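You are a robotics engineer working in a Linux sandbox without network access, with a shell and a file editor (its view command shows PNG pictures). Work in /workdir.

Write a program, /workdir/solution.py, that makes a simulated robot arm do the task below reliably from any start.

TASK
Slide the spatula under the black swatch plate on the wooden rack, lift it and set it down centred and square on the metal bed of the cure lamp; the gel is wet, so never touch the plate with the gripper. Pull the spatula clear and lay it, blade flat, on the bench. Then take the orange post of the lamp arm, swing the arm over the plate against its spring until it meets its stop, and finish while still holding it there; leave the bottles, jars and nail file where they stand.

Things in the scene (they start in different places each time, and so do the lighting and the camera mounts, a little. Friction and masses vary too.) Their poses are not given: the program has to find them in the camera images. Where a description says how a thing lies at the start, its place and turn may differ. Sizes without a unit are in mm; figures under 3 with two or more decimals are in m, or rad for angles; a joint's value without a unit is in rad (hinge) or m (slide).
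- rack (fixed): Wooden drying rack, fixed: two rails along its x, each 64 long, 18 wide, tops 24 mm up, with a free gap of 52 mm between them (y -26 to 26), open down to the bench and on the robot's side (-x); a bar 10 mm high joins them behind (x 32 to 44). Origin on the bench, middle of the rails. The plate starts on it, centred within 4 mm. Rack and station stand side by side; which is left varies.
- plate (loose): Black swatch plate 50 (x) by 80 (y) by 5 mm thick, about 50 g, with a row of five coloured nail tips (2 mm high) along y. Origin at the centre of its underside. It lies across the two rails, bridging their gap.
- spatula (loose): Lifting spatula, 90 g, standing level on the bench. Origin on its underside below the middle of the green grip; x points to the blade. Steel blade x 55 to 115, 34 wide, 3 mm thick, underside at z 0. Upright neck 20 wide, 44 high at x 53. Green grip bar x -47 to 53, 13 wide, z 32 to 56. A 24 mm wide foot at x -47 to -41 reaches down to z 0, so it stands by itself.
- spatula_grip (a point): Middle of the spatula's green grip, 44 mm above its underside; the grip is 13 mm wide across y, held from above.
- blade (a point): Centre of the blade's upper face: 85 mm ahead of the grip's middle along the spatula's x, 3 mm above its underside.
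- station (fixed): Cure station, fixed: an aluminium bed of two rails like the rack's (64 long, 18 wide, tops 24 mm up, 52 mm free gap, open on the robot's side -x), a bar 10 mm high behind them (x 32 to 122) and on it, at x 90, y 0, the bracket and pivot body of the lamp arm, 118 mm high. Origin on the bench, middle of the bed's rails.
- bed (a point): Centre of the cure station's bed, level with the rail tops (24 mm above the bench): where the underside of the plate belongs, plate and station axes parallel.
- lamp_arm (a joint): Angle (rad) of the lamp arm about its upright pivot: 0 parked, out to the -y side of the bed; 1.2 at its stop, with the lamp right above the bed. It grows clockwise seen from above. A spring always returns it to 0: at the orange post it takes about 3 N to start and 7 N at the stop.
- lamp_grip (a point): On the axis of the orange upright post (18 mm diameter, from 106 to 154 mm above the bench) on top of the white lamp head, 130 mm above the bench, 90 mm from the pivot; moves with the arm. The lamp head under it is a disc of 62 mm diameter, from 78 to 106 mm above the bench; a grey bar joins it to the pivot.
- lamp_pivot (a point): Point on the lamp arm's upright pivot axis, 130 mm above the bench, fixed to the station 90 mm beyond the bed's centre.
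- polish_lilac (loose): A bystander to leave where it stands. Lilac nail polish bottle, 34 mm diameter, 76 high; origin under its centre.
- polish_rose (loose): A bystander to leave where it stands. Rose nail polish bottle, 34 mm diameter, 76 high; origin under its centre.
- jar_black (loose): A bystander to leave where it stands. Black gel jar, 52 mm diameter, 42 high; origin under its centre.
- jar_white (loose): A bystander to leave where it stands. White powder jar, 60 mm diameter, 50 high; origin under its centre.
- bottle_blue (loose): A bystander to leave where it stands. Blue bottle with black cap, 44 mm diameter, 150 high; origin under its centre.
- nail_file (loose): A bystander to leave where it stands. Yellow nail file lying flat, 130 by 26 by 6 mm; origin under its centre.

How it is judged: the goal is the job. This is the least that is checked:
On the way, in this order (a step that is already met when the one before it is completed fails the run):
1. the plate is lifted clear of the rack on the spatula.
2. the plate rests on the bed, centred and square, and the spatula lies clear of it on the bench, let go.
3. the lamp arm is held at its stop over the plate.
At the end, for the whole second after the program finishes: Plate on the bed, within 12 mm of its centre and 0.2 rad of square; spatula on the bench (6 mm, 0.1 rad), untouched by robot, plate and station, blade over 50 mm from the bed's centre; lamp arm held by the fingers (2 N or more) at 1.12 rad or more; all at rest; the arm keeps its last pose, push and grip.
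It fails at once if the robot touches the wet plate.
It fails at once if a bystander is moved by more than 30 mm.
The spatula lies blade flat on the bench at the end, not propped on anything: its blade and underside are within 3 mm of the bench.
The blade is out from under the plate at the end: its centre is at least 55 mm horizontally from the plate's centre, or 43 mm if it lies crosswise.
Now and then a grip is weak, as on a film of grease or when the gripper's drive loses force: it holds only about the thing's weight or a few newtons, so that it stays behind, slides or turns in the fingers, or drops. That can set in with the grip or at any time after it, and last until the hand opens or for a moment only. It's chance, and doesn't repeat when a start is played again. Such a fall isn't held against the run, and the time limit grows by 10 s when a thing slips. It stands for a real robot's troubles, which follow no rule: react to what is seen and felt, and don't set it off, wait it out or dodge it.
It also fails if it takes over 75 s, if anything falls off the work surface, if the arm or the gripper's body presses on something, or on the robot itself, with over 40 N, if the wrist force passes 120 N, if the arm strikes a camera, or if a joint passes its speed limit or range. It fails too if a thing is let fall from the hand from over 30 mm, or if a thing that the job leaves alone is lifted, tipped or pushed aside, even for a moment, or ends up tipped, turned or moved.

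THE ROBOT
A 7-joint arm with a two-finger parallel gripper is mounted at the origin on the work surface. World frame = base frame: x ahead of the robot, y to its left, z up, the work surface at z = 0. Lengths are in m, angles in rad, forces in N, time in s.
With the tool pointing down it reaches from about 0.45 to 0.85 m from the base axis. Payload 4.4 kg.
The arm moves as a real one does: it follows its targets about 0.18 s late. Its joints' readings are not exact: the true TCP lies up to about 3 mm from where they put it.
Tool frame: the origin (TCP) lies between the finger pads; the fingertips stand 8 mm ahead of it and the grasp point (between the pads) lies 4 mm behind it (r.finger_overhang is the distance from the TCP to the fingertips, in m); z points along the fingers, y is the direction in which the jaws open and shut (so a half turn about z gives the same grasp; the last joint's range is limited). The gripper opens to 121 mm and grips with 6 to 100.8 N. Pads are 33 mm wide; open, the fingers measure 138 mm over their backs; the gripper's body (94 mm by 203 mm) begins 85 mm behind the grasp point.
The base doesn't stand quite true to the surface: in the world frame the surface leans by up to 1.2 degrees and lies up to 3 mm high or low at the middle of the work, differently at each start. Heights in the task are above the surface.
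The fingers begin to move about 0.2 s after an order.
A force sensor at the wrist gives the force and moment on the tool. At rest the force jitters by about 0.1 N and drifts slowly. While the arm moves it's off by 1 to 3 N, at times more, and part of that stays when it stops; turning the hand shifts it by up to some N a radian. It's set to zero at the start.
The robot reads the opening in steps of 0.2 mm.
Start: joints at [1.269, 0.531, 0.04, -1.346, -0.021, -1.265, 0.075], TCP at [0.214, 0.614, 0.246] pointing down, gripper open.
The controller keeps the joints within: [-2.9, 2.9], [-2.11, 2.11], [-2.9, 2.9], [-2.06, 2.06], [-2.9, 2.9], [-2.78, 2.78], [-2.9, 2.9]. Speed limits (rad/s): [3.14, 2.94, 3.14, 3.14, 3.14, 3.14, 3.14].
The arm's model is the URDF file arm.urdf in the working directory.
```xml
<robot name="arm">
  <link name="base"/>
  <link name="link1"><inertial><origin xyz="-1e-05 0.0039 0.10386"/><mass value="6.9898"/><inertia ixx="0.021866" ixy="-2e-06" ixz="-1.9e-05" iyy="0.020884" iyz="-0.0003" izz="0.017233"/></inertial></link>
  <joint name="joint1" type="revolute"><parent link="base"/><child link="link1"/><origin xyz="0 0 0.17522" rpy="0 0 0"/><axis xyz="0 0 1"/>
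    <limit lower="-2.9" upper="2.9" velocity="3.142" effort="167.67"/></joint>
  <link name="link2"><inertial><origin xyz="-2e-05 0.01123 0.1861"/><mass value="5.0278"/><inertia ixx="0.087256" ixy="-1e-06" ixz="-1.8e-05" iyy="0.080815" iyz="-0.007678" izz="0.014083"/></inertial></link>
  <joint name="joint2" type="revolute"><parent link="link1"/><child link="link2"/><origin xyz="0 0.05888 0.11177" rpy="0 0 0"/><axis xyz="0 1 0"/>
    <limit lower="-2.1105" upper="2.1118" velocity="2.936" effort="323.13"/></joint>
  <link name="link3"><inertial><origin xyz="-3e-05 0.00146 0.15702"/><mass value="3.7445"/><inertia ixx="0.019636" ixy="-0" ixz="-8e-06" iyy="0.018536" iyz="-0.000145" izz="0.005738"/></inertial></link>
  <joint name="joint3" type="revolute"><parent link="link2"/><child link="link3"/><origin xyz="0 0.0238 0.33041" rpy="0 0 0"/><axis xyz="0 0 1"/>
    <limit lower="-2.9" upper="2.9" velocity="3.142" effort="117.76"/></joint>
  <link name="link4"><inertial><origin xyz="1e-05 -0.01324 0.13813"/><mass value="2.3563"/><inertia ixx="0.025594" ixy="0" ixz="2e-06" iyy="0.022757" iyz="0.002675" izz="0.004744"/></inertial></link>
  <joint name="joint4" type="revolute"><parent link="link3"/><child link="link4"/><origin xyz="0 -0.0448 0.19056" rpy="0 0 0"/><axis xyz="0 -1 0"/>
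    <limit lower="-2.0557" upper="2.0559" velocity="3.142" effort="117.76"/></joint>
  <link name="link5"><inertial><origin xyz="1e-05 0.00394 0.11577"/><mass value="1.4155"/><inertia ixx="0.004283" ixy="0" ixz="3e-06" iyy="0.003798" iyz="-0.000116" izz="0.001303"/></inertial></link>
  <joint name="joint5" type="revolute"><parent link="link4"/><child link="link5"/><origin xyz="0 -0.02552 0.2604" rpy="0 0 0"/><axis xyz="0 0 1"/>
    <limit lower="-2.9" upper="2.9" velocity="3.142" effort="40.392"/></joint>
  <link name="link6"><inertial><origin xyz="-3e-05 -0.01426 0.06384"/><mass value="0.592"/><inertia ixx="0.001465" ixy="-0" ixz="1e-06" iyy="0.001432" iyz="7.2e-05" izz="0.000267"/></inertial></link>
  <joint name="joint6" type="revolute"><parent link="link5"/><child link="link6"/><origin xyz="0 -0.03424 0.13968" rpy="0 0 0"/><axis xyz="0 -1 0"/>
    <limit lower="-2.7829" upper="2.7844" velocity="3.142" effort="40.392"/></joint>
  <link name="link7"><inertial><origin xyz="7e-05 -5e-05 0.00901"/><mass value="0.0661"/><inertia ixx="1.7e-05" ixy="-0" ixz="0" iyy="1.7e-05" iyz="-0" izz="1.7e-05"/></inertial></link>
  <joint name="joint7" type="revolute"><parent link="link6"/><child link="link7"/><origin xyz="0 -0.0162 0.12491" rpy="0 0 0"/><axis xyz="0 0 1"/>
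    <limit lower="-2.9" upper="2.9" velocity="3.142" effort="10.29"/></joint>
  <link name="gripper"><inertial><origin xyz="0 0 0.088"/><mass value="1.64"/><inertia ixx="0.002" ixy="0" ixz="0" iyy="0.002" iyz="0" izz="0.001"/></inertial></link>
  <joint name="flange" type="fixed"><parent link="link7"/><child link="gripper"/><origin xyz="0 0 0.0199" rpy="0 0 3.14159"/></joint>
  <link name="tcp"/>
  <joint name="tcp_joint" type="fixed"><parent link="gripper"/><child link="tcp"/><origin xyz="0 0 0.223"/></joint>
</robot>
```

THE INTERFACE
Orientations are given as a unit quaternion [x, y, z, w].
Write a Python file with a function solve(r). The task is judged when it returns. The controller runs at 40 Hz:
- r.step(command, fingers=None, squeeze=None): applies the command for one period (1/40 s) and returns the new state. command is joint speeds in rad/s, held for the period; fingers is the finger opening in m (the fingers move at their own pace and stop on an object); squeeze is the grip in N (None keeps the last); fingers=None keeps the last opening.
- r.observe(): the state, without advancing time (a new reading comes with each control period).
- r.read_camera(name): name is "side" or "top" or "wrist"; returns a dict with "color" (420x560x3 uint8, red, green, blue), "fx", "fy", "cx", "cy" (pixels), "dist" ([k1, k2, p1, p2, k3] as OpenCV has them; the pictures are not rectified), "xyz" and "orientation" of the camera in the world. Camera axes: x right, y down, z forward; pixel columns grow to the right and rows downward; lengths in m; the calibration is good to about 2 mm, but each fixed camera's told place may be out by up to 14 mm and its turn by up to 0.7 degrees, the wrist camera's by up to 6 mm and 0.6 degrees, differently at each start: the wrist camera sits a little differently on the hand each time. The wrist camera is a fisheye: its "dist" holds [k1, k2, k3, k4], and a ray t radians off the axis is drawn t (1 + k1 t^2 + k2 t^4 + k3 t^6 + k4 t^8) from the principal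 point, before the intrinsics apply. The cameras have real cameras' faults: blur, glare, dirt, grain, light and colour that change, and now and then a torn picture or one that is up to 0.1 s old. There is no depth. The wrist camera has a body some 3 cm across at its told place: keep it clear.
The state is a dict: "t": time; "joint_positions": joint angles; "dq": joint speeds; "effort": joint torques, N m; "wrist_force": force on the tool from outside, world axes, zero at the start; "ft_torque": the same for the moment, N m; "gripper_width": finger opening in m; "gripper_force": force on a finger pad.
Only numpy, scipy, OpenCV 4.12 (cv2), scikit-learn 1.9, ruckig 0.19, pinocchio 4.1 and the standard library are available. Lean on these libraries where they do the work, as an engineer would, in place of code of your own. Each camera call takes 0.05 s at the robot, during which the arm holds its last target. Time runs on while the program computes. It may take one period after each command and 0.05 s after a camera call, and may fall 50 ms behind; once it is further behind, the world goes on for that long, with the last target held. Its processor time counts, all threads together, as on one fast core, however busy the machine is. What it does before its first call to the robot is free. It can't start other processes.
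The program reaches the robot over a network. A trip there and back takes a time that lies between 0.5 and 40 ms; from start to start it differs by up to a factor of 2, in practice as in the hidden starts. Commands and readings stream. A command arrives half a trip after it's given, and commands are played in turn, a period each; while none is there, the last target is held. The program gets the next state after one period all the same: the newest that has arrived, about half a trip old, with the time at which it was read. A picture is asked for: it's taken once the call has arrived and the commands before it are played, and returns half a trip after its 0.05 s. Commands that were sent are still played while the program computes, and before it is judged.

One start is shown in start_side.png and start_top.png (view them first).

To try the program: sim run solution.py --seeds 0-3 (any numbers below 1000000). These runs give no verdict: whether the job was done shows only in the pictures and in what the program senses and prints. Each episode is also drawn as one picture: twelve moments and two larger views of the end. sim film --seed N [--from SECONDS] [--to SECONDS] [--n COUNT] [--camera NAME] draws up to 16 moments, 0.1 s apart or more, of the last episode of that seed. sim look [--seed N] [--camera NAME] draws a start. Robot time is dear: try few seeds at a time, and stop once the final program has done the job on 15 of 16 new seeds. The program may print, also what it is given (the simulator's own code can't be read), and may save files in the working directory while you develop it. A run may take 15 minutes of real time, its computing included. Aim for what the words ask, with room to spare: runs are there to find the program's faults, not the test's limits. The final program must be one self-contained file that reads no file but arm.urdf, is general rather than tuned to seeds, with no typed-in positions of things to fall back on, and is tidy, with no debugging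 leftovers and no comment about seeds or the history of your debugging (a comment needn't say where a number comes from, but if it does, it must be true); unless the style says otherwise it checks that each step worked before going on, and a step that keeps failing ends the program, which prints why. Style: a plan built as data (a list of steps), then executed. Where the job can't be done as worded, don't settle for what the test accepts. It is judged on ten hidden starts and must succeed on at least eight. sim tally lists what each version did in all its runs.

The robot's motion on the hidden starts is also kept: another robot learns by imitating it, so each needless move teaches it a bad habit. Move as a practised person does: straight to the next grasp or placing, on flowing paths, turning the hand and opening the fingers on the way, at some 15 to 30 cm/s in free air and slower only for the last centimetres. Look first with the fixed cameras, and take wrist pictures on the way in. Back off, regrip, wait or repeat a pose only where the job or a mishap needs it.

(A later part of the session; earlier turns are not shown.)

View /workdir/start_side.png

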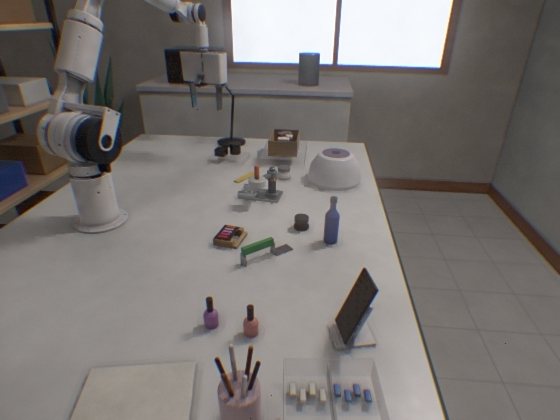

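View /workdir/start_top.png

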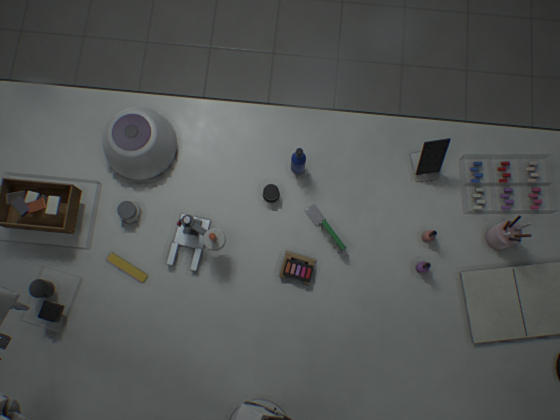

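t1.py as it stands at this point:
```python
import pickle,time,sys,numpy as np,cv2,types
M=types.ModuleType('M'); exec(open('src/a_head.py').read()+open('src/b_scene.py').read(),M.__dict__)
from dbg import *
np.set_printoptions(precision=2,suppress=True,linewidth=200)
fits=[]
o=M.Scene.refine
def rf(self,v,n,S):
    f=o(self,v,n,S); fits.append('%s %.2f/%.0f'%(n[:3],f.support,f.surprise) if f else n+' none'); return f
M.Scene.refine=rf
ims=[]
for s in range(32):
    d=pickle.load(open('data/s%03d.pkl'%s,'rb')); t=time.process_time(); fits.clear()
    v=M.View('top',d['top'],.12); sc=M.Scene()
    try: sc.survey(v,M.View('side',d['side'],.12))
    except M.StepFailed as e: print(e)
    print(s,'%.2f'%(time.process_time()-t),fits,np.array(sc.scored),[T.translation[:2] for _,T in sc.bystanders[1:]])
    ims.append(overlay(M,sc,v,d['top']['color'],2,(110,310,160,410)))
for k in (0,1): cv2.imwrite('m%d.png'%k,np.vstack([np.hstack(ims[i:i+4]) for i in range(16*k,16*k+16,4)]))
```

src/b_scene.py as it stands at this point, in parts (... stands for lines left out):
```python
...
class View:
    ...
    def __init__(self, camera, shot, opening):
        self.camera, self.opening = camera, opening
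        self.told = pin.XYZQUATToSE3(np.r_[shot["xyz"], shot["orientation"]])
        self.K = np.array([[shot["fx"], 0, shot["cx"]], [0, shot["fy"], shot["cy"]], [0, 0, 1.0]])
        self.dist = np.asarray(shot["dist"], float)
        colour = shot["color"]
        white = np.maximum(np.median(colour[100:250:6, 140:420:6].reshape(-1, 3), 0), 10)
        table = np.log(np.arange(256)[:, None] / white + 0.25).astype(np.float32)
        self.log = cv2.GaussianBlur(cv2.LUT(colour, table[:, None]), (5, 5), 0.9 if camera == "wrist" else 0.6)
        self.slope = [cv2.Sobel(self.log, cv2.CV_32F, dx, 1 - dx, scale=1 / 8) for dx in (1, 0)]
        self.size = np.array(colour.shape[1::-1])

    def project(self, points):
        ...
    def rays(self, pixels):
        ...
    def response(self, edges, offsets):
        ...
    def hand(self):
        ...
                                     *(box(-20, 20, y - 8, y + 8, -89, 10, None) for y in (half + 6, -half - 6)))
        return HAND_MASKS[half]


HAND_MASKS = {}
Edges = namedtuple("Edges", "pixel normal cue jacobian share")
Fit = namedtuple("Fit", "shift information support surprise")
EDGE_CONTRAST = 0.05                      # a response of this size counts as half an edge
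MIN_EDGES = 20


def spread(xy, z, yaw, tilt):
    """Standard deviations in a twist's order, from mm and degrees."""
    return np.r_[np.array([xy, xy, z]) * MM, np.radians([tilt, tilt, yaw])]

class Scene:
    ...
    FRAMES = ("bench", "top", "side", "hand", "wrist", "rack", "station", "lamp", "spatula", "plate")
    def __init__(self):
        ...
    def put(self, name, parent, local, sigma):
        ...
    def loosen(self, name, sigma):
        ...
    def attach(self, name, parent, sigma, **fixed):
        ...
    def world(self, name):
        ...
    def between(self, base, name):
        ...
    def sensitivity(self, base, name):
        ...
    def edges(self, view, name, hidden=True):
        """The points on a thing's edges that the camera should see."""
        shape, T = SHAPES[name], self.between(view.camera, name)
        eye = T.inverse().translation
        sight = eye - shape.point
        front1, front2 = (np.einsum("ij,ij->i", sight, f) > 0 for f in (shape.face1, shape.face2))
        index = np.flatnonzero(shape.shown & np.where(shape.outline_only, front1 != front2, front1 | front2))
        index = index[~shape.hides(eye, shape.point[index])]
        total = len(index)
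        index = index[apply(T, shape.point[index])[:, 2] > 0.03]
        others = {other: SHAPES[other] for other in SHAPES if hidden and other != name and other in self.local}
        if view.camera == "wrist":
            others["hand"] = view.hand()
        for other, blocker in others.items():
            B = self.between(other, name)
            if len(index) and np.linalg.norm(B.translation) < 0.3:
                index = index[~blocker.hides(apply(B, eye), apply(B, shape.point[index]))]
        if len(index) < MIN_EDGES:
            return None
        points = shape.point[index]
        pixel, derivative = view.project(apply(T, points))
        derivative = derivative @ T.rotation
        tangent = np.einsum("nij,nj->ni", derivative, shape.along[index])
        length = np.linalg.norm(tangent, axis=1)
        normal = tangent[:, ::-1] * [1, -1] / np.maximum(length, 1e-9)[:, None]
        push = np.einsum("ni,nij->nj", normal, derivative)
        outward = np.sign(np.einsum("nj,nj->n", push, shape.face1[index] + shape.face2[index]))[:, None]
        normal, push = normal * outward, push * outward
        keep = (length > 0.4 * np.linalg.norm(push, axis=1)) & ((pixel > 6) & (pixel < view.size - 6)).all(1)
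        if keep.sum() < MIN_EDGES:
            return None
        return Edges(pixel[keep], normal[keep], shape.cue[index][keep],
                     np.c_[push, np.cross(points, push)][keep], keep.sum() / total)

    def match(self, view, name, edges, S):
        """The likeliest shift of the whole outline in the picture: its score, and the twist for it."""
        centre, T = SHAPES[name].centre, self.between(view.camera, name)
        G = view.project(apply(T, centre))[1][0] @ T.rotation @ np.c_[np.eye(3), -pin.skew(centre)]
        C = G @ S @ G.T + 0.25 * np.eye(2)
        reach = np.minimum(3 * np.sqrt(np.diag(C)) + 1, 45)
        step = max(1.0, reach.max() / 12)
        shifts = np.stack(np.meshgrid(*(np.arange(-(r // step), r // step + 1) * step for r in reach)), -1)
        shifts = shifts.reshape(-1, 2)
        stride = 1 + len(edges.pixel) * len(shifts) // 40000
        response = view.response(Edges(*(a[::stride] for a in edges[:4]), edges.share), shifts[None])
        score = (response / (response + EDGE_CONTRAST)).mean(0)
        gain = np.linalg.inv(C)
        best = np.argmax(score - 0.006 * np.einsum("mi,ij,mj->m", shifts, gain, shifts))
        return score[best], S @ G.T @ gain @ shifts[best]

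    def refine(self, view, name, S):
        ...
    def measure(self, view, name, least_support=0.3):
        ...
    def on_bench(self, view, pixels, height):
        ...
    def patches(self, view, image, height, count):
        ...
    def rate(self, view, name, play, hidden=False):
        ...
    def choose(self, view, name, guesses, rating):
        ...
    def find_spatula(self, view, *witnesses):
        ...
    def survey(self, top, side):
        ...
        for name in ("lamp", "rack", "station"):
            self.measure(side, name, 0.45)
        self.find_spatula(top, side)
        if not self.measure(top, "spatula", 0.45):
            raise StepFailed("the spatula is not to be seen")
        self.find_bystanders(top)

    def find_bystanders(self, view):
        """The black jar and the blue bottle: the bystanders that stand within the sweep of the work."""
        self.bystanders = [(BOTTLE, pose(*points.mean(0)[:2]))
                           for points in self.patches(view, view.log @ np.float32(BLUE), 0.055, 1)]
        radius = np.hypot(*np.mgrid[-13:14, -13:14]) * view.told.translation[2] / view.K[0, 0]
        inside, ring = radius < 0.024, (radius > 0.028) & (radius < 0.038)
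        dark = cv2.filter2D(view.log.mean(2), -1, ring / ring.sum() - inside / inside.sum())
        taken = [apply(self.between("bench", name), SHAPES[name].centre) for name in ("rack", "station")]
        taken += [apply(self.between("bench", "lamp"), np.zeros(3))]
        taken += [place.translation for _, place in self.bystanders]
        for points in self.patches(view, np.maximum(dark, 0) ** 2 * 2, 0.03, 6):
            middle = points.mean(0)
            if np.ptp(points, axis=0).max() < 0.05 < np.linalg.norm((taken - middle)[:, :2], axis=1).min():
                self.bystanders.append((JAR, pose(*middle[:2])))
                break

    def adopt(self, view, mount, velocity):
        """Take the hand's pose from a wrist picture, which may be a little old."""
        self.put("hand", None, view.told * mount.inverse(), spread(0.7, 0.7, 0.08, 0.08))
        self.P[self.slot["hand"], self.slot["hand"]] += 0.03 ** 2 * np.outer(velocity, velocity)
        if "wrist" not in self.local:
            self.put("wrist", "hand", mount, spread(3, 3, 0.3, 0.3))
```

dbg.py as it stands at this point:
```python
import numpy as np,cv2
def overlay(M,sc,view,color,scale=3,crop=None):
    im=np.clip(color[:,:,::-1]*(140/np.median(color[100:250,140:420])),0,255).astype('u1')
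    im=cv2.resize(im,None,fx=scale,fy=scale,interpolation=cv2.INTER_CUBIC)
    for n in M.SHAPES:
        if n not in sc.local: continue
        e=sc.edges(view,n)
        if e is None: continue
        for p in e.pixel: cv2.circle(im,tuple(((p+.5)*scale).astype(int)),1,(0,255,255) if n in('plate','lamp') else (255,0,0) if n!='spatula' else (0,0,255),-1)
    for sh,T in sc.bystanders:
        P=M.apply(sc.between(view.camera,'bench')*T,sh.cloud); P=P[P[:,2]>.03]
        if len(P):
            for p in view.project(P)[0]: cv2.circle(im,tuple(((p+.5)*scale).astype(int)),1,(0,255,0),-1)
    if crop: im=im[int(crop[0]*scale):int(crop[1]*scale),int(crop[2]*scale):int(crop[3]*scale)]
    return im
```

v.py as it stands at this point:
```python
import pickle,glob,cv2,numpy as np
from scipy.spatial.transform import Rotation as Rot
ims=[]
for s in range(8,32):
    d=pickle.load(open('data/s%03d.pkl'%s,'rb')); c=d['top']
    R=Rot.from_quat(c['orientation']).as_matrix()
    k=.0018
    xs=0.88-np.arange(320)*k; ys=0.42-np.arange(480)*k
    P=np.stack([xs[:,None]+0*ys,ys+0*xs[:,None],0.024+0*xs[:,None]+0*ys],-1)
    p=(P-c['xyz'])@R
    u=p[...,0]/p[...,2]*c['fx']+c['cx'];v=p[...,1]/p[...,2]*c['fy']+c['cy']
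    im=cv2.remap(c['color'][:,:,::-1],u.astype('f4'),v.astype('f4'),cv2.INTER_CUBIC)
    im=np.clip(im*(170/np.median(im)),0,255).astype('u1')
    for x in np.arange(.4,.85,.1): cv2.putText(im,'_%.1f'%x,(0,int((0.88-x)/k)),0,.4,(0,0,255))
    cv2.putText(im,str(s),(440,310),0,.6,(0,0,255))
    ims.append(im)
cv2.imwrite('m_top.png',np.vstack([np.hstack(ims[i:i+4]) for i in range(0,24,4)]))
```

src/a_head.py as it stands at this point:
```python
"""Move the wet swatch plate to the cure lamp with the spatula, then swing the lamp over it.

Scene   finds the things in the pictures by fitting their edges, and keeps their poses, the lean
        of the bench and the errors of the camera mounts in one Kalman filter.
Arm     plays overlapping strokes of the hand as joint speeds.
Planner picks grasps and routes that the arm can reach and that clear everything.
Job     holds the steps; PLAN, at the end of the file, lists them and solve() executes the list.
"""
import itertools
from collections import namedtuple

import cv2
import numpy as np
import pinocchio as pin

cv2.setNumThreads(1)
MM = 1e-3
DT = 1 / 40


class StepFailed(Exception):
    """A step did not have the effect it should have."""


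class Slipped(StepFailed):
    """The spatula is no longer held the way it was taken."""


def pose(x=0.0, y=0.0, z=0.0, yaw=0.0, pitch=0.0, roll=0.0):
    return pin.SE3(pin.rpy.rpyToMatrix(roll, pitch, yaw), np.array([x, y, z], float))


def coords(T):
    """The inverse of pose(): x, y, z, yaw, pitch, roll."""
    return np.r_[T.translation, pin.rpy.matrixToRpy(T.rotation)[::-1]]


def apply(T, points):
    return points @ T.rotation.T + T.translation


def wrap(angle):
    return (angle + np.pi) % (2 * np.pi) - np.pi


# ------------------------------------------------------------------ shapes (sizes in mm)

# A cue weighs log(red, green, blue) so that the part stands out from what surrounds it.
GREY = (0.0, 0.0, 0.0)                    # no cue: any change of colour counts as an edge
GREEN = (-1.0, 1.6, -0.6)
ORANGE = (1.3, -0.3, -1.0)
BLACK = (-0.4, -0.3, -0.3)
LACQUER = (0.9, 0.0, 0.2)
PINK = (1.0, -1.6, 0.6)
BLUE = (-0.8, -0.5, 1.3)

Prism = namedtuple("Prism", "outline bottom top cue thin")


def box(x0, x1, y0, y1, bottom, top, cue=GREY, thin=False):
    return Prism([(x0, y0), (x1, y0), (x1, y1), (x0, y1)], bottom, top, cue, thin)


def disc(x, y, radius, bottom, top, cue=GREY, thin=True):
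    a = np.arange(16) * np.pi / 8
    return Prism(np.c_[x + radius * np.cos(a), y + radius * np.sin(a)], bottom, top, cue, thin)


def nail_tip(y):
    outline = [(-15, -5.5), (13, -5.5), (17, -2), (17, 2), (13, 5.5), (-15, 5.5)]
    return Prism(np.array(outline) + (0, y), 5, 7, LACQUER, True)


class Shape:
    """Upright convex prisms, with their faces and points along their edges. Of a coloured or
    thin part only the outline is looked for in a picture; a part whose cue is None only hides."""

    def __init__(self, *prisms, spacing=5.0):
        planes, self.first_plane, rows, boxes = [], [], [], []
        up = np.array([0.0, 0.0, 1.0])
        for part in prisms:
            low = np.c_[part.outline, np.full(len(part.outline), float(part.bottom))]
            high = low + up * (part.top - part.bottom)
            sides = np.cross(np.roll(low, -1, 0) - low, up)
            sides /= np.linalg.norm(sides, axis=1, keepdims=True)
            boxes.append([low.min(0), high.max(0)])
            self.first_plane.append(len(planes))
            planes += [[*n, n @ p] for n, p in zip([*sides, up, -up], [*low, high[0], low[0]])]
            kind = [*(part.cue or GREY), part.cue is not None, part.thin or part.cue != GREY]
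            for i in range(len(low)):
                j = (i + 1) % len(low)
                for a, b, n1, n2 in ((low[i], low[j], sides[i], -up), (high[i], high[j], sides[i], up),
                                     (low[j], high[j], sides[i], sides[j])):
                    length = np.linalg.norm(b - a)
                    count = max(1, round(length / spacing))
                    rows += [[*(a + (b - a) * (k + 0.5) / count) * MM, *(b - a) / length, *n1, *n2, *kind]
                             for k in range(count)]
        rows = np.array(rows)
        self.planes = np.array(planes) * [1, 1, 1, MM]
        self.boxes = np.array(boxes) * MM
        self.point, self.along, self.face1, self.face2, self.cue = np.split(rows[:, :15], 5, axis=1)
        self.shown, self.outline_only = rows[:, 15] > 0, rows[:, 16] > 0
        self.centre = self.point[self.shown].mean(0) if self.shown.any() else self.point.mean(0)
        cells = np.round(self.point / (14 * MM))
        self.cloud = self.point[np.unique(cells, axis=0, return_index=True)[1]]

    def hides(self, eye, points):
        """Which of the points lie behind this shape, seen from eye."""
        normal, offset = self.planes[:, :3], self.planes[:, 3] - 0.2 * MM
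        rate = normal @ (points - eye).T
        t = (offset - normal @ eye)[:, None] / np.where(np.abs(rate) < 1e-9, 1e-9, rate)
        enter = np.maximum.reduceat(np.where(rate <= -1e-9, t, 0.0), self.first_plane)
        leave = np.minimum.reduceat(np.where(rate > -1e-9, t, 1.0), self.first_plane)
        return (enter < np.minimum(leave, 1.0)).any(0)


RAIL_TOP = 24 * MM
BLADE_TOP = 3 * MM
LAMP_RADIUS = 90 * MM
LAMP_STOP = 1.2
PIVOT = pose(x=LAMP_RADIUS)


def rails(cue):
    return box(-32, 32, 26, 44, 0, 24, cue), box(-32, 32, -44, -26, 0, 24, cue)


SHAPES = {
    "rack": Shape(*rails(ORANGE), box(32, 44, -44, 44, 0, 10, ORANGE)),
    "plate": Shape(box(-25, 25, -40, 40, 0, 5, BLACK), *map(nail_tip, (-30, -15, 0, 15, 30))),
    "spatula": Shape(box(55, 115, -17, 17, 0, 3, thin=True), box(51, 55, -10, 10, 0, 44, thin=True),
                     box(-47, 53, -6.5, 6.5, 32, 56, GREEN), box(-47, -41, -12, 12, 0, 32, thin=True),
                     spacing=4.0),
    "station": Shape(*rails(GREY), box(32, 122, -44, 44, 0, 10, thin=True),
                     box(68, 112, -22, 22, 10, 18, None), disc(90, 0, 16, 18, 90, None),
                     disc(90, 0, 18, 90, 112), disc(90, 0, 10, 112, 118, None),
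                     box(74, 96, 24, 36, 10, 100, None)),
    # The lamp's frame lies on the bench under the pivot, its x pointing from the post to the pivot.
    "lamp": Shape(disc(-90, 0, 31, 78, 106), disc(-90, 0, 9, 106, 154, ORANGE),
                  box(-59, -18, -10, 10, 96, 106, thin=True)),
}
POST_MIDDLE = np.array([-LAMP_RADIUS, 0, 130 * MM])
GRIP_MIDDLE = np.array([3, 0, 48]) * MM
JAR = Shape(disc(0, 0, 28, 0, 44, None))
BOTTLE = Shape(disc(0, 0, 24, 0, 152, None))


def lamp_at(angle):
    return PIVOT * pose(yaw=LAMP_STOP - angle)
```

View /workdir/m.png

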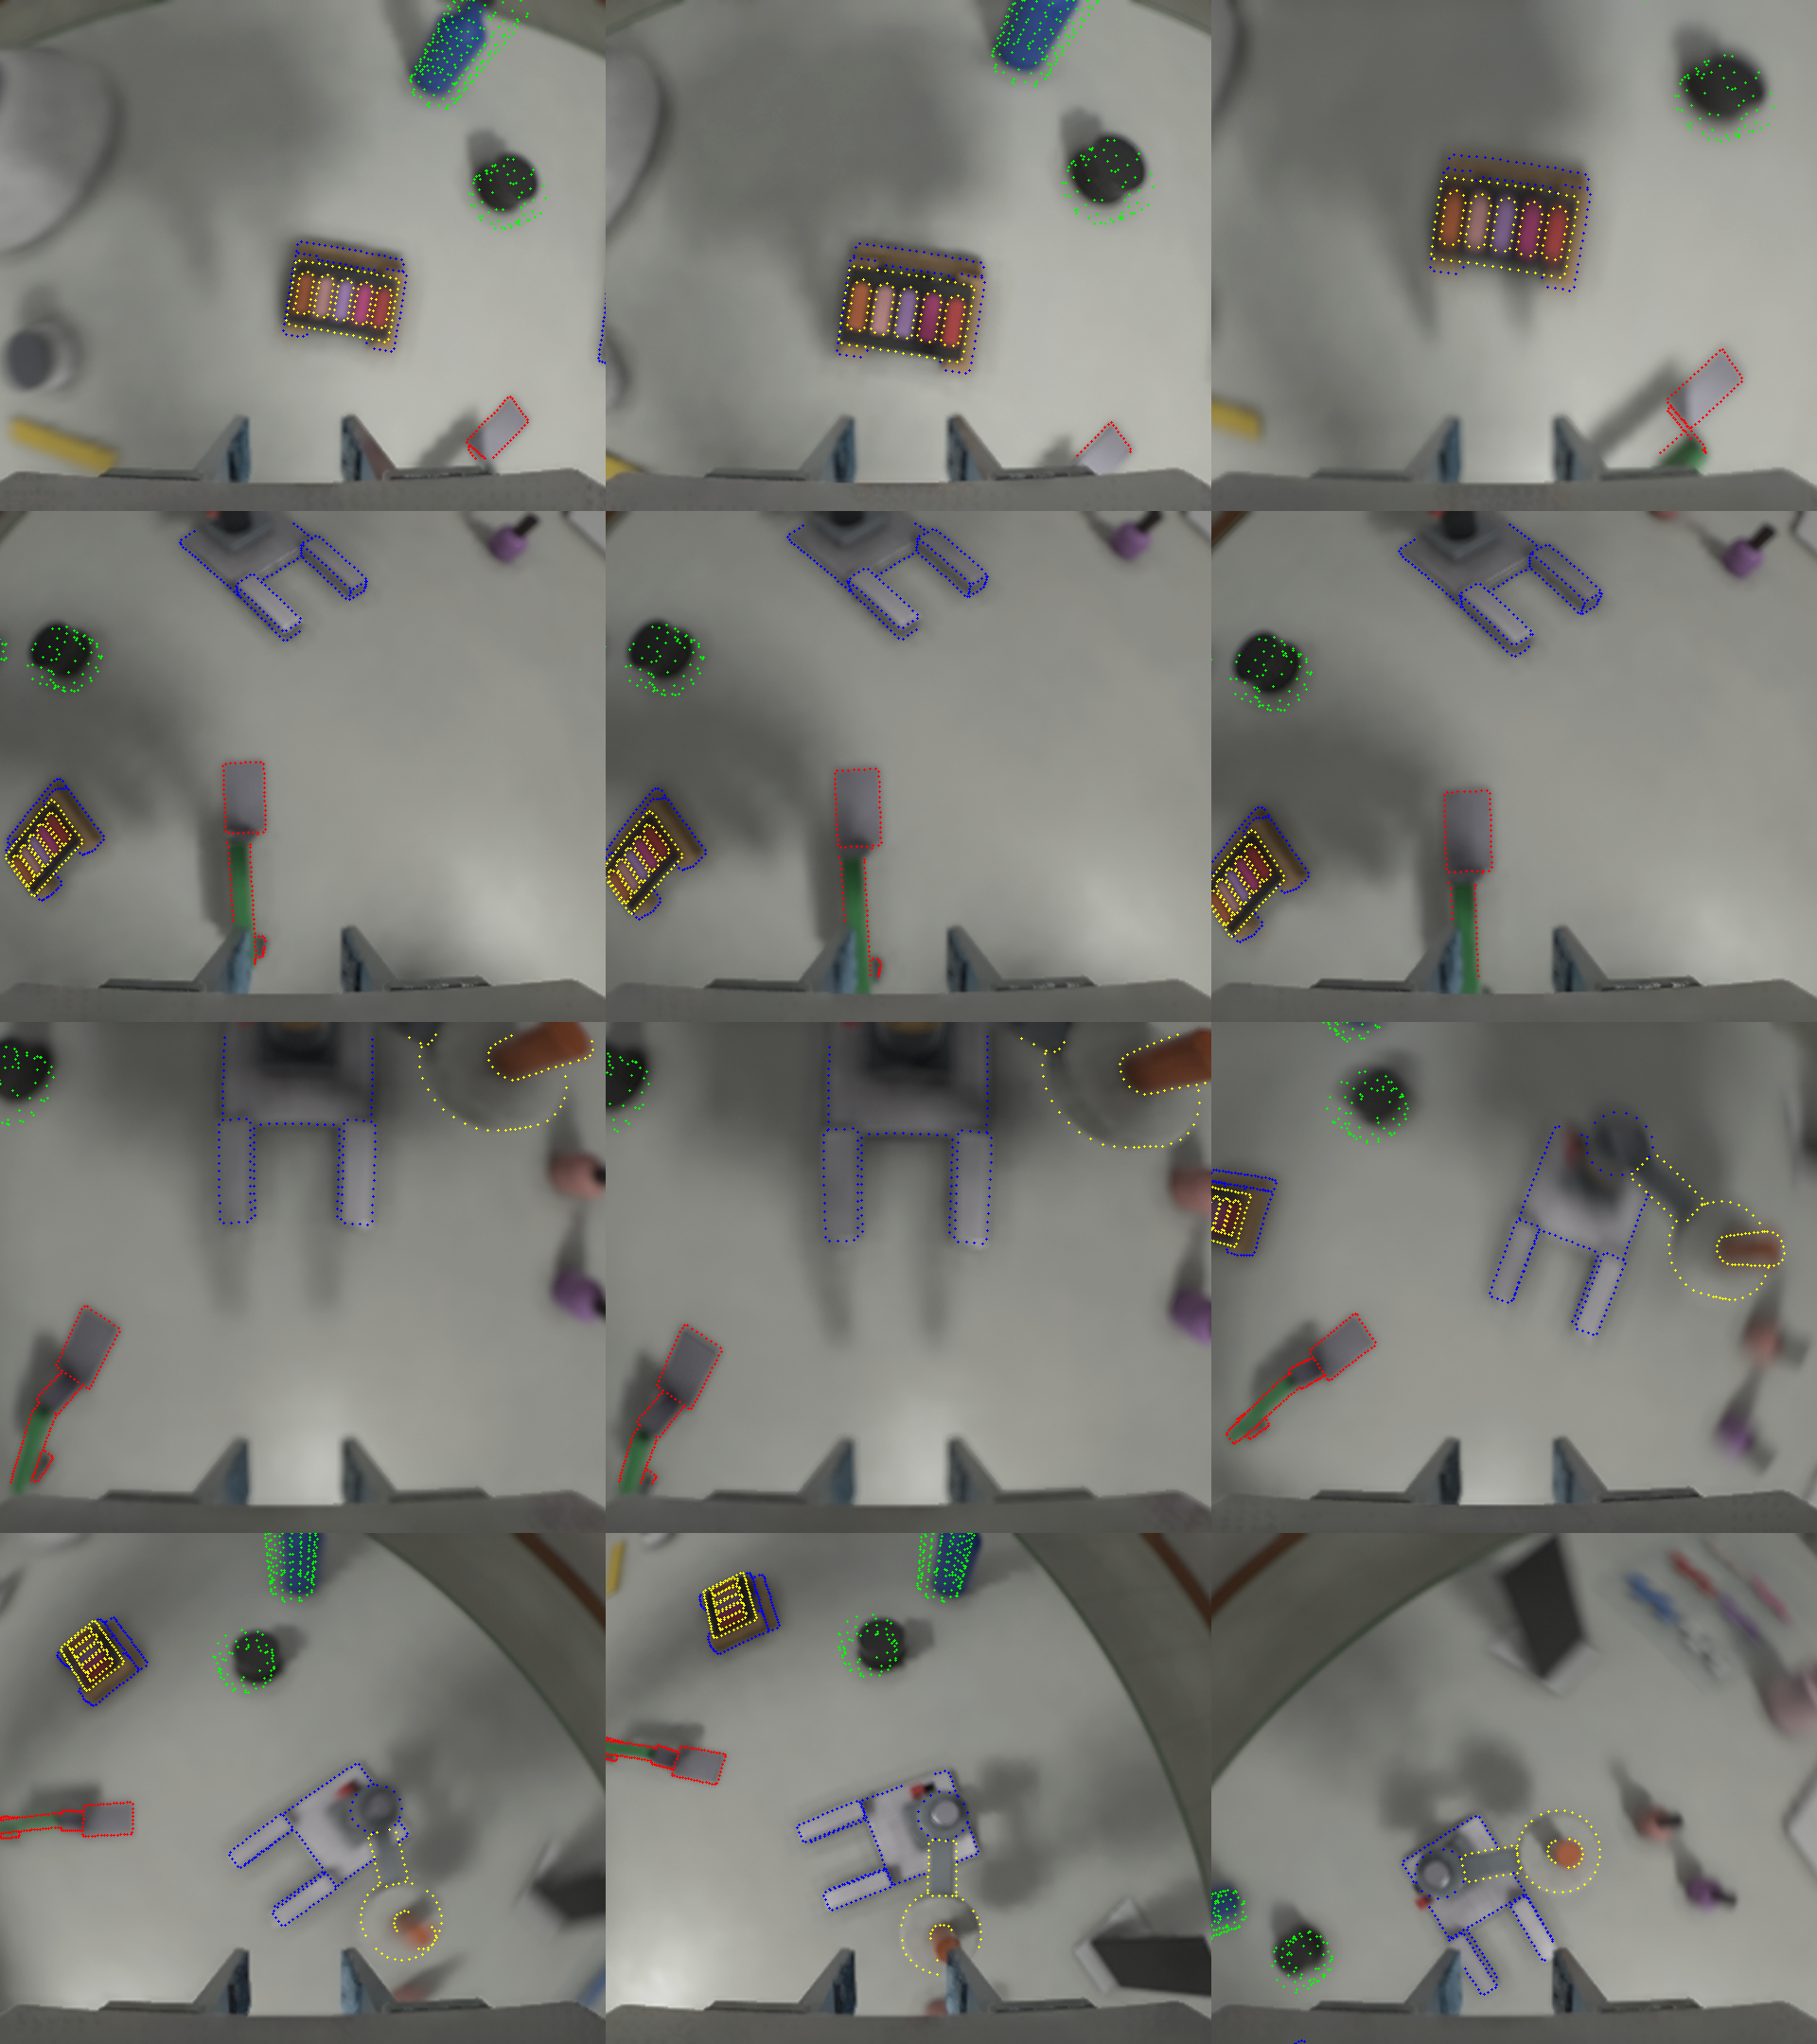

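```bash
cd /workdir; python - <<'E'
s=open('src/b_scene.py').read()
s=s.replace("if len(index) and np.linalg.norm(B.translation) < 0.3:","if len(index) and (other == \"hand\" or np.linalg.norm(B.translation) < 0.3):")
s=s.replace("EDGE_CONTRAST = 0.05                      # a response of this size counts as half an edge\n","")
s=s.replace("EDGE_CONTRAST","view.contrast")
s=s.replace("        self.size = np.array","        self.contrast = 0.03 if camera == \"wrist\" else 0.05     # a response that counts as half an edge\n        self.size = np.array")
s=s.replace("cv2.GaussianBlur(cv2.LUT(colour, table[:, None]), (5, 5), 0.9 if","cv2.GaussianBlur(cv2.LUT(colour, table[:, None]), (5, 5), 1.1 if")
a=s.index('    def find_bystanders');b=s.index('    def adopt')
s=s[:a]+'''    def find_bystanders(self, view):
        """The blue bottle and the black jar: the bystanders that stand within the sweep of the work.
        They are kept in the camera's frame, so that they profit from what is learnt about its pose."""
        found = [(BOTTLE, points.mean(0)) for points in self.patches(view, view.log @ np.float32(BLUE), 0.055, 1)]
        radius = np.hypot(*np.mgrid[-13:14, -13:14]) * view.told.translation[2] / view.K[0, 0]
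        inside, ring = radius < 0.024, (radius > 0.028) & (radius < 0.038)
        dark = cv2.filter2D(view.log.mean(2), -1, ring / ring.sum() - inside / inside.sum())
        work = np.array([apply(self.between("bench", name), SHAPES[name].centre) for name in ("rack", "station")])
        taken = np.array([*work, self.between("bench", "lamp").translation, *(p for _, p in found)])
        for points in self.patches(view, np.maximum(dark, 0) ** 2 * 2, 0.03, 6):
            middle = points.mean(0)
            apart = np.linalg.norm((taken - middle)[:, :2], axis=1).min()
            if np.ptp(points, axis=0).max() < 0.05 < apart and np.linalg.norm(middle - work.mean(0)) < 0.35:
                found.append((JAR, middle))
                break
        self.bystanders = [(shape, self.between("top", "bench") * pose(*p[:2])) for shape, p in found]

    def obstacles(self, *without):
        """Points on everything that stands on the bench, in the world."""
        clouds = [apply(self.world(name), shape.cloud) for name, shape in SHAPES.items() if name not in without]
        for shape, seen in self.bystanders:
            x, y, _ = (self.between("bench", "top") * seen).translation
            clouds.append(apply(self.world("bench") * pose(x, y), shape.cloud))
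        return np.vstack(clouds)

'''+s[b:]
open('src/b_scene.py','w').write(s)
s=open('dbg.py').read().replace("sc.between(view.camera,'bench')*T","sc.between(view.camera,'top')*T");open('dbg.py','w').write(s)
E
cat > src/c_arm.py <<'E'
# ------------------------------------------------------------------ moving
# A posture is x, y, z, yaw, pitch and roll of the downward hand, and the elbow's swivel (joint 3).
# Leaning the hand and swivelling the elbow let the arm work closer to its base.

MODEL = pin.buildModelFromUrdf("arm.urdf")
DATA = MODEL.createData()
TCP = MODEL.getFrameId("tcp")
JOINT_RANGE = np.array([2.9, 2.11, 2.9, 2.055, 2.9, 2.78, 2.9])
SOLVED = [0, 1, 3, 4, 5, 6]
DOWN = pose(roll=np.pi)
LAG = 0.18

FREE, CARRY, CLOSE_IN = 0.28, 0.2, 0.1    # cruising speeds
Stroke = namedtuple("Stroke", "start duration ramp change")
Via = namedtuple("Via", "posture speed lead")       # lead: s by which it overlaps the stroke before


def hand_pose(q):
    pin.forwardKinematics(MODEL, DATA, q)
    return pin.updateFramePlacement(MODEL, DATA, TCP).copy()


def hand_at(posture):
    return pose(*posture[:6]) * DOWN


def posture_of(hand, swivel, near_yaw=0.0):
    u = np.r_[coords(hand * DOWN), swivel]
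    u[3] = near_yaw + wrap(u[3] - near_yaw)
    return u


def moved(posture, x=0.0, y=0.0, z=0.0):
    return posture + [x, y, z, 0, 0, 0, 0]


def backed(posture, distance):
    """Drawn back along the fingers."""
    return moved(posture, *-distance * hand_at(posture).rotation[:, 2])


def joints_for(posture, q=None):
    """Inverse kinematics by Newton's method, from q or an elbow-up guess; None if there is no solution."""
    goal, swivel = hand_at(posture), posture[6]
    if q is None:
        wrist = goal.act(np.array([0, 0, -0.37]))
        bearing = np.arctan2(wrist[1], wrist[0])
        q = [bearing + 0.07 - 0.7 * swivel, 0.6, 0, -1.8, -0.85 * swivel, -1.0, bearing - posture[3] + 0.7 * swivel]
    q = np.array(q)
    q[2] = swivel
    for _ in range(12):
        error = pin.log6(hand_pose(q).actInv(goal)).vector
        if error @ error < 1e-9:
            return q
        step = np.linalg.solve(pin.computeFrameJacobian(MODEL, DATA, q, TCP)[:, SOLVED], error)
        q[SOLVED] += step / max(1.0, np.abs(step).max() / 0.6)
    return None


def in_range(q, margin):
    return q is not None and (np.abs(q) < JOINT_RANGE - margin).all()


def schedule(posture, route, now=0.0, busy_until=0.0):
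    """Time the strokes of a route; each speeds up and slows down softly."""
    strokes = []
    for via in route:
        change = via.posture - posture
        cruise = max(np.linalg.norm(change[:3]) / via.speed, np.linalg.norm(change[3:6]) / 1.3, abs(change[6]) / 0.8)
        ramp = np.clip(np.sqrt(0.45 * cruise), 0.2, 0.45)
        now = max(now, busy_until - via.lead)
        strokes.append(Stroke(now, max(cruise, ramp) + ramp, ramp, change))
        posture, busy_until = via.posture, max(busy_until, now + strokes[-1].duration)
    return strokes


def progress(stroke, t):
    def covered(t):                        # by a speed that rises from 0 to 1 over the ramp
        rising = np.clip(t, 0, stroke.ramp)
        return (rising - stroke.ramp / np.pi * np.sin(np.pi * rising / stroke.ramp)) / 2 + np.maximum(t - stroke.ramp, 0)
    level = stroke.duration - stroke.ramp
    return (covered(t - stroke.start) - covered(t - stroke.start - level)) / level


def end_of(strokes):
    return max(s.start + s.duration for s in strokes)


class Arm:
    """Plays a sum of strokes, so that one move flows into the next and can be corrected on the way."""

    def __init__(self, robot):
        self.robot = robot
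        self.state = robot.observe()
        self.q = np.array(self.state["joint_positions"])
        self.goal = posture_of(hand_pose(self.q), self.q[2])
        self.strokes, self.clock, self.end = [], 0.0, 0.0
        self.fingers = self.squeeze = None
        self.watch = lambda: None

    def hand(self):
        return hand_pose(self.state["joint_positions"])

    def velocity(self):
        return pin.computeFrameJacobian(MODEL, DATA, self.state["joint_positions"], TCP) @ self.state["dq"]

    def target(self, t):
        return self.goal - sum((s.change * (1 - progress(s, t)) for s in self.strokes), np.zeros(7))

    def follow(self, *route):
        """Queue a route; returns the times at which its strokes end."""
        strokes = schedule(self.goal, route, self.clock, self.end)
        self.strokes += strokes
        self.goal, self.end = route[-1].posture, max(self.end, end_of(strokes))
        return [s.start + s.duration for s in strokes]

    def correct(self, posture):
        """Shift the goal of the moves under way."""
        self.follow(Via(posture, CLOSE_IN, np.inf))

    def halt(self, where_it_is=False):
        """Drop the moves under way and brake, or take back what the arm has not yet followed."""
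        here = self.target(self.clock)
        speed = (here - self.target(self.clock - DT)) / DT
        if where_it_is:
            rest = posture_of(self.hand(), self.state["joint_positions"][2], here[3])
            self.strokes = [Stroke(self.clock, 0.15, 0.075, rest - here)]
        else:
            rest = here + speed * 0.125
            self.strokes = [Stroke(self.clock - 0.25, 0.5, 0.25, speed * 0.25)]
        self.goal, self.end = rest, end_of(self.strokes)

    def command(self, posture):
        q = joints_for(posture, self.q)
        if not in_range(q, 0.005):
            raise StepFailed("the arm cannot reach there")
        speeds = (q - self.q) / DT
        speeds /= max(1.0, np.abs(speeds).max() / 2.4)
        self.q = self.q + speeds * DT
        self.state = self.robot.step(speeds, fingers=self.fingers, squeeze=self.squeeze)
        self.watch()

    def run(self, until=None, stop=lambda: False):
        """Play up to a time (by default, to the end of the moves). True if stop() ended it."""
        until = self.end if until is None else until
        while self.clock < until - DT / 2:
            self.clock += DT
            self.strokes = [s for s in self.strokes if s.start + s.duration > self.clock - DT]
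            self.command(self.target(self.clock))
            if stop():
                return True
        return False


# ------------------------------------------------------------------ planning

Grip = namedtuple("Grip", "along lean")   # where on the spatula's grip, and the hand's lean towards the blade
GRIPS = sorted((Grip(along * MM, np.radians(lean)) for along in (20, 10, -5, -20, -32) for lean in range(-30, 31, 5)),
               key=lambda g: abs(g.lean - 0.35) + 6 * abs(g.along - 0.02))
SWIVELS = (0.0, -0.2, -0.4, -0.6, -0.8, -1.0, -1.15)
PINCH = pose(z=4 * MM)                    # the TCP, from the point between the pads
SPATULA_OPENING, POST_OPENING = 0.040, 0.050
HOVER = 0.05
BLADE_REACH = 89 * MM                     # of the plate's centre on the blade, from the spatula's origin
ENTRY_GAP = 154 * MM                      # of the spatula's origin from the plate's centre, blade clear of it
SLIDE_HEIGHT, CARRY_HEIGHT = 9 * MM, 38 * MM


def hand_on_spatula(grip):
    return pose(x=grip.along, z=45 * MM, pitch=grip.lean) * DOWN * PINCH


def hand_boxes(opening):
    """Body, camera and fingers in the tool frame."""
    inner = opening / MM / 2
    return MM * np.array([[[-47, -102, -230], [47, 102, -89]], [[55, -20, -225], [95, 20, -185]],
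                          [[-17, inner, -89], [17, inner + 11, 8]], [[-17, -inner - 11, -89], [17, -inner, 8]]])


def gaps(postures, bodies, cloud):
    """For each posture, the least distance from the boxes that move with the hand to a cloud of points."""
    hands = np.array([hand_at(u).homogeneous for u in postures])
    least = np.full(len(hands), np.inf)
    for place, boxes in bodies:
        inverse = np.linalg.inv(hands @ place.homogeneous).astype(np.float32)
        local = inverse[:, :3, :3] @ cloud.T.astype(np.float32) + inverse[:, :3, 3:]
        for low, high in boxes.astype(np.float32)[..., None]:
            outside = np.maximum(np.maximum(low - local, local - high), 0)
            least = np.minimum(least, np.sqrt((outside ** 2).sum(1).min(1)))
    return least


class Planner:
    def __init__(self, scene):
        self.scene = scene

    def settle(self, hands, margin=0.06, near_yaw=0.0, swivels=SWIVELS):
        """The posture for the first of some hand poses, with the least swivel that reaches them all."""
        for swivel in swivels:
            if all(in_range(joints_for(posture_of(hand, swivel, near_yaw)), margin) for hand in hands):
                return posture_of(hands[0], swivel, near_yaw)
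        return None

    def carried(self, in_hand, plate=False):
        """The bodies that move with a hand that holds the spatula."""
        bodies = [(pose(), hand_boxes(0.013)), (in_hand, SHAPES["spatula"].boxes)]
        if plate:
            bodies.append((in_hand * self.scene.between("spatula", "plate"), SHAPES["plate"].boxes[:1]))
        return bodies

    def shortfall(self, start, route, bodies, cloud, margin):
        """By how much a route misses the wanted clearance; infinite if the arm cannot follow it."""
        strokes = schedule(start, route)
        times = np.linspace(0, end_of(strokes), int(end_of(strokes) / 0.09) + 2)
        path = start + sum(np.outer(progress(s, times), s.change) for s in strokes)
        gap = gaps(path, bodies, cloud)
        wanted = np.full(len(path), margin)
        for end in (0, -1):                # where it starts or ends closer than that, it may stay as close
            away = np.linalg.norm(path[:, :2] - path[end, :2], axis=1)
            wanted = np.minimum(wanted, max(0.8 * gap[end], 0.002) + 0.3 * np.maximum(away - 0.02, 0))
        missed = max(0.0, (wanted - gap).max())
        if missed < margin / 2 and gap.min() > 0:
            q = None
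            for u in path[::2]:
                q = joints_for(u, q)
                if not in_range(q, 0.025):
                    return np.inf
            return missed
        return np.inf

    def route(self, start, goal, bodies, cloud, heights, speed=FREE, margin=0.015, along_fingers=False):
        """The lowest, roundest route found that goes up, across and down; None if there is none."""
        def candidates():
            sidesteps = [None] + [(0.045 * np.cos(a), 0.045 * np.sin(a)) for a in start[3] + np.arange(4, 12) * np.pi / 4]
            for sidestep in sidesteps:
                first = [Via(moved(start, *sidestep, 0.008), CLOSE_IN, 0.0)] if sidestep else []
                origin = first[0].posture if first else start
                if first and gaps([moved(origin, z=z) for z in np.arange(0, 0.1, 0.02)], bodies, cloud).min() < 0.01:
                    continue
                for height in heights:
                    up = moved(origin, z=height - origin[2])
                    rise = max(0.0, height - goal[2])
                    over = backed(goal, rise / np.cos(goal[4])) if along_fingers else moved(goal, z=rise)
                    for lead, bow, elbow in ((0.45, 0, 0), (0.2, 0, 0), (0.2, -0.06, 0), (0.2, 0.06, 0), (0.2, 0, -0.5)):
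                        route = first + ([Via(up, speed, 0.2)] if height > origin[2] + 0.003 else [])
                        if bow or elbow:
                            middle = ((route[-1].posture if route else start) + over) / 2
                            route.append(Via(middle + [bow, 0, 0, 0, 0, 0, elbow], speed, lead))
                        route.append(Via(over, speed, 0.45 if bow or elbow else lead))
                        yield route + ([Via(goal, speed * 0.6, lead)] if rise > 0.003 else [])

        best, least = None, np.inf
        for route in itertools.islice(candidates(), 90):
            missed = self.shortfall(start, route, bodies, cloud, margin)
            if missed < least:
                best, least = route, missed
            if least == 0:
                break
        return best

    def spatula_route(self, start, goal, in_hand, plate=False):
        floor = (self.scene.world("bench") * pose(*start[:2])).translation[2] + in_hand.inverse().translation[2]
        heights = floor + np.array([CARRY_HEIGHT, 0.06, 0.09, 0.135, 0.175])
        cloud = self.scene.obstacles("spatula", "plate") if plate else self.scene.obstacles("spatula")
        return self.route(start, goal, self.carried(in_hand, plate), cloud, heights, CARRY if plate else FREE, 0.012)

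    def under_plate(self):
        """The spatula's pose on the bench with its blade under the plate and between the rails."""
        x, y, _ = self.scene.local["plate"].translation
        return self.scene.world(self.scene.parent["plate"]) * pose(min(x, 0.003) - BLADE_REACH, np.clip(y, -0.003, 0.003))

    def before_plate(self, height):
        return self.under_plate() * pose(x=BLADE_REACH - ENTRY_GAP, z=height)

    def before_bed(self):
        return self.scene.world("station") * pose(x=-ENTRY_GAP)

    def serves(self, grip):
        """Can the arm do the job with this grip, at the rack and at the bed?"""
        hand, station = hand_on_spatula(grip), self.scene.world("station")
        on_bed = [posture_of(station * pose(x=-BLADE_REACH, z=z) * hand, 0) for z in (SLIDE_HEIGHT, CARRY_HEIGHT)]
        ends = [self.before_bed()] + ([] if self.scene.parent["plate"] == "spatula" else [self.before_plate(0)])
        return (all(self.settle([end * hand], 0.08, swivels=SWIVELS[:-1]) is not None for end in ends)
                and gaps(on_bed, [(pose(), hand_boxes(0.013)[:2])], self.scene.obstacles("spatula")).min() > 0.012)

    def take(self, spatula, grip, cloud, margin=0.012):
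        """The posture in which the open hand stands clear around the spatula's grip, or None."""
        hand = spatula * hand_on_spatula(grip)
        u = posture_of(hand, 0)
        if gaps([u, backed(u, HOVER)], [(pose(), hand_boxes(SPATULA_OPENING))], cloud).min() < margin:
            return None
        hands = [hand, hand * pose(z=-HOVER), pose(z=CARRY_HEIGHT) * hand]
        yaws = (u[3], u[3] - 2 * np.pi * np.sign(u[3]))[:1 + (abs(u[3]) > 2)]
        for swivel, yaw in itertools.product(sorted(SWIVELS + (0.2, 0.4), key=abs), yaws):
            posture = self.settle(hands, 0.08, yaw, (swivel,))
            if posture is not None:
                return posture
        return None

    def grasp(self):
        """A grip and its posture. If no grip does for both the pick-up and the job, also a spot
        (as a posture) where the spatula can be stood to change grips."""
        scene = self.scene
        loaded = scene.parent["plate"] == "spatula"
        spatula, cloud = scene.world("spatula"), scene.obstacles("spatula")
        serves = functools.cache(self.serves)
        for margin in (0.012, 0.006):
            for grip in GRIPS:
                posture = self.take(spatula, grip, cloud, margin) if grip.lean >= 0 else None
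                if posture is None or not serves(grip):
                    continue
                in_hand = hand_on_spatula(grip).inverse()
                if loaded or self.blade_in_gap():
                    return grip, posture, None
                goal = self.settle([self.before_plate(z) * in_hand.inverse() for z in (CARRY_HEIGHT, 0)])
                if self.spatula_route(posture, goal, in_hand):
                    return grip, posture, None
            working = next((grip for grip in GRIPS if serves(grip)), None)
            for grip in sorted(GRIPS, key=lambda g: abs(g.lean) + 4 * abs(g.along)) if working else ():
                posture = self.take(spatula, grip, cloud, margin)
                spot = None if posture is None else self.regrip_spot(posture, grip, working, cloud, loaded)
                if spot is not None:
                    return grip, posture, spot
        raise StepFailed("there is no room to grip the spatula")

    def blade_in_gap(self):
        x, y, _, yaw, _, _ = coords(self.under_plate().actInv(self.scene.world("spatula")))
        return -0.075 < x < 0.01 and abs(y + BLADE_REACH * yaw) < 0.012 and abs(yaw) < 0.25

    def regrip_spot(self, start, grip, working, cloud, loaded):
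        """A free spot on the way to the rack where the spatula can be held with either grip."""
        bench, in_hand = self.scene.world("bench"), hand_on_spatula(grip).inverse()
        here, there = (coords(bench.actInv(T)) for T in (self.scene.world("spatula"), self.before_plate(0)))
        spots = np.array(list(itertools.product(np.arange(0.38, 0.6, 0.03), here[1] + np.arange(-0.15, 0.16, 0.03),
                                                there[3] + np.array([0, -0.6, 0.6, -1.2, 1.2]))))
        detour = sum(np.linalg.norm(spots[:, :2] - end[:2], axis=1) + 0.15 * np.abs(wrap(spots[:, 2] - end[3]))
                     for end in (here, there))
        routed = 0
        for x, y, yaw in spots[np.argsort(detour)]:
            place = bench * pose(x, y, yaw=yaw)
            posture = self.settle([place * in_hand.inverse()], 0.08, swivels=SWIVELS[:4])
            if posture is None or gaps([posture], self.carried(in_hand, loaded), cloud)[0] < 0.025:
                continue
            if self.take(place, working, cloud, 0.02) is not None:
                if self.spatula_route(start, posture, in_hand, loaded):
                    return posture
                routed += 1
                if routed == 2:
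                    break
        return None


E
sed -i 's/^import itertools/import functools\nimport itertools/' src/a_head.py
cat > t3.py <<'E'
import pickle,time,sys,numpy as np,cv2,types
M=types.ModuleType('M'); exec(''.join(open('src/'+f).read() for f in('a_head.py','b_scene.py','c_arm.py')),M.__dict__)
np.set_printoptions(precision=2,suppress=True,linewidth=200)
def test(sc,tag,verbose=True):
    t=time.process_time(); P=M.Planner(sc)
    try: g,u,spot=P.grasp()
    except M.StepFailed as e: print(tag,e,M.coords(sc.world('spatula'))[[0,1,3]],M.coords(sc.world('station'))[[0,1,3]],M.coords(sc.world('rack'))[[0,1,3]]); return 'fail',time.process_time()-t
    t1=time.process_time()-t
    ih=M.hand_on_spatula(g).inverse()
    goal=P.settle([P.before_plate(z)*ih.inverse() for z in (.038,0)]) if spot is None else spot
    r=P.spatula_route(u,goal,ih)
    if verbose: print(tag,'%.2f'%t1,'grip',g.along,round(np.degrees(g.lean)),'u',u[[0,1,3,6]],'spot' if spot is not None else 'goal',goal[[0,1,3,6]],len(r),'h %.3f'%max(v.posture[2] for v in r),'T %.1f'%M.end_of(M.schedule(u,r)))
    return ('regrip' if spot is not None else 'direct'),t1
if __name__=='__main__':
  for s in range(32):
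    d=pickle.load(open('data/s%03d.pkl'%s,'rb'))
    sc=M.Scene(); sc.survey(M.View('top',d['top'],.12),M.View('side',d['side'],.12)); test(sc,s)
E
OMP_NUM_THREADS=1 python t3.py
```

```text
0 0.02 grip 0.02 20 u [ 0.59  0.16 -2.69 -0.2 ] goal [ 0.36  0.27 -0.2   0.  ] 3 h 0.100 T 2.6
1 0.00 grip 0.02 20 u [ 0.5  -0.02  1.43 -0.2 ] goal [ 0.46 -0.23  0.17  0.  ] 2 h 0.079 T 1.5
2 0.01 grip 0.02 20 u [ 0.55 -0.07 -2.97 -0.8 ] goal [ 0.38  0.09 -0.15  0.  ] 3 h 0.079 T 2.9
3 0.09 grip 0.02 20 u [ 0.54 -0.06 -2.27 -0.2 ] goal [ 0.41 -0.17  0.02  0.  ] 3 h 0.078 T 2.9
4 0.00 grip 0.02 20 u [ 0.43  0.02 -0.79  0.  ] goal [ 0.46  0.15 -0.16  0.  ] 2 h 0.079 T 1.0
5 0.06 grip -0.02 10 u [ 0.64 -0.03  2.72  0.  ] goal [ 0.32 -0.19 -0.09 -0.8 ] 3 h 0.078 T 3.3
6 0.01 grip 0.02 20 u [0.63 0.09 1.62 0.  ] goal [ 0.39  0.22 -0.08  0.  ] 3 h 0.101 T 2.0
7 0.01 grip 0.02 20 u [ 0.46 -0.01 -2.04 -1.  ] goal [ 0.45 -0.12 -0.11  0.  ] 2 h 0.078 T 2.0
8 0.00 grip 0.02 20 u [ 0.45 -0.04 -0.57  0.  ] goal [0.44 0.22 0.1  0.  ] 2 h 0.079 T 1.4
9 0.01 grip 0.02 20 u [0.5  0.05 0.37 0.  ] goal [ 0.38 -0.07  0.1   0.  ] 3 h 0.079 T 1.4
10 0.01 grip 0.02 20 u [ 0.5  -0.01  0.61  0.  ] goal [ 0.39  0.17 -0.13  0.  ] 3 h 0.079 T 1.6
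11 0.01 grip 0.02 20 u [ 0.52 -0.01  1.14  0.  ] goal [ 0.31  0.11 -0.16 -0.8 ] 3 h 0.101 T 1.7
12 0.00 grip 0.02 20 u [ 0.48  0.12 -1.19  0.  ] goal [ 0.46 -0.09 -0.13  0.  ] 2 h 0.078 T 1.3
13 0.14 grip -0.02 0 u [0.6  0.03 2.73 0.  ] spot [ 0.55  0.02 -1.31  0.  ] 3 h 0.216 T 5.2
14 0.00 grip 0.02 20 u [ 0.43  0.02  1.12 -0.4 ] goal [ 0.37 -0.09  0.15 -0.2 ] 2 h 0.078 T 1.2
15 0.02 grip 0.02 20 u [0.63 0.03 2.39 0.  ] goal [ 0.36  0.25 -0.2   0.  ] 3 h 0.100 T 2.7
16 0.01 grip 0.02 20 u [ 0.54 -0.06 -2.38 -0.2 ] goal [ 0.42 -0.22 -0.08  0.  ] 3 h 0.079 T 2.5
17 0.01 grip 0.02 20 u [0.57 0.04 1.33 0.  ] goal [ 0.33  0.12 -0.08 -0.4 ] 3 h 0.101 T 1.7
18 0.00 grip 0.02 20 u [ 0.46  0.03 -0.93  0.  ] goal [ 0.45 -0.07 -0.15  0.  ] 2 h 0.079 T 1.1
19 0.00 grip 0.01 15 u [ 0.53  0.01 -0.04  0.  ] goal [ 0.44 -0.09 -0.18  0.  ] 2 h 0.078 T 1.2
20 0.01 grip 0.02 20 u [ 0.44 -0.1  -0.03  0.  ] goal [ 0.35 -0.2  -0.    0.  ] 3 h 0.080 T 1.3
21 0.00 grip 0.02 20 u [ 0.61  0.08 -2.71 -0.2 ] goal [ 0.45  0.27 -0.15  0.  ] 2 h 0.078 T 2.5
22 0.19 grip -0.032 -5 u [ 0.52  0.09  0.07 -0.2 ] spot [ 0.58 -0.   -1.15  0.  ] 4 h 0.101 T 2.6
23 0.01 grip 0.02 20 u [0.57 0.   0.16 0.  ] goal [ 0.36  0.18 -0.19  0.  ] 3 h 0.101 T 1.7
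24 0.00 grip 0.02 20 u [ 0.48 -0.08 -2.27 -0.6 ] goal [ 0.41 -0.24  0.02  0.  ] 2 h 0.077 T 2.3
25 0.00 grip 0.02 20 u [ 0.44 -0.09  0.22  0.  ] goal [ 0.45  0.12 -0.05  0.  ] 2 h 0.079 T 1.2
26 0.01 grip 0.02 20 u [ 0.43  0.05  1.42 -0.6 ] goal [0.33 0.21 0.09 0.  ] 3 h 0.078 T 1.8
27 0.00 grip 0.02 20 u [ 0.45  0.09  1.76 -0.6 ] goal [ 0.43 -0.06 -0.05  0.  ] 2 h 0.079 T 1.9
28 0.00 grip 0.02 20 u [0.56 0.11 1.95 0.  ] goal [ 0.5   0.23 -0.17  0.  ] 2 h 0.078 T 2.1
29 0.01 grip 0.02 20 u [0.6  0.11 0.03 0.  ] goal [ 0.31  0.17 -0.05 -0.4 ] 3 h 0.101 T 1.7
30 0.00 grip 0.02 20 u [ 0.45 -0.06 -0.51  0.  ] goal [0.38 0.07 0.05 0.  ] 2 h 0.079 T 1.0
31 0.00 grip 0.02 10 u [ 0.49 -0.11 -0.8   0.  ] goal [ 0.43 -0.29 -0.01  0.  ] 2 h 0.078 T 1.2
```

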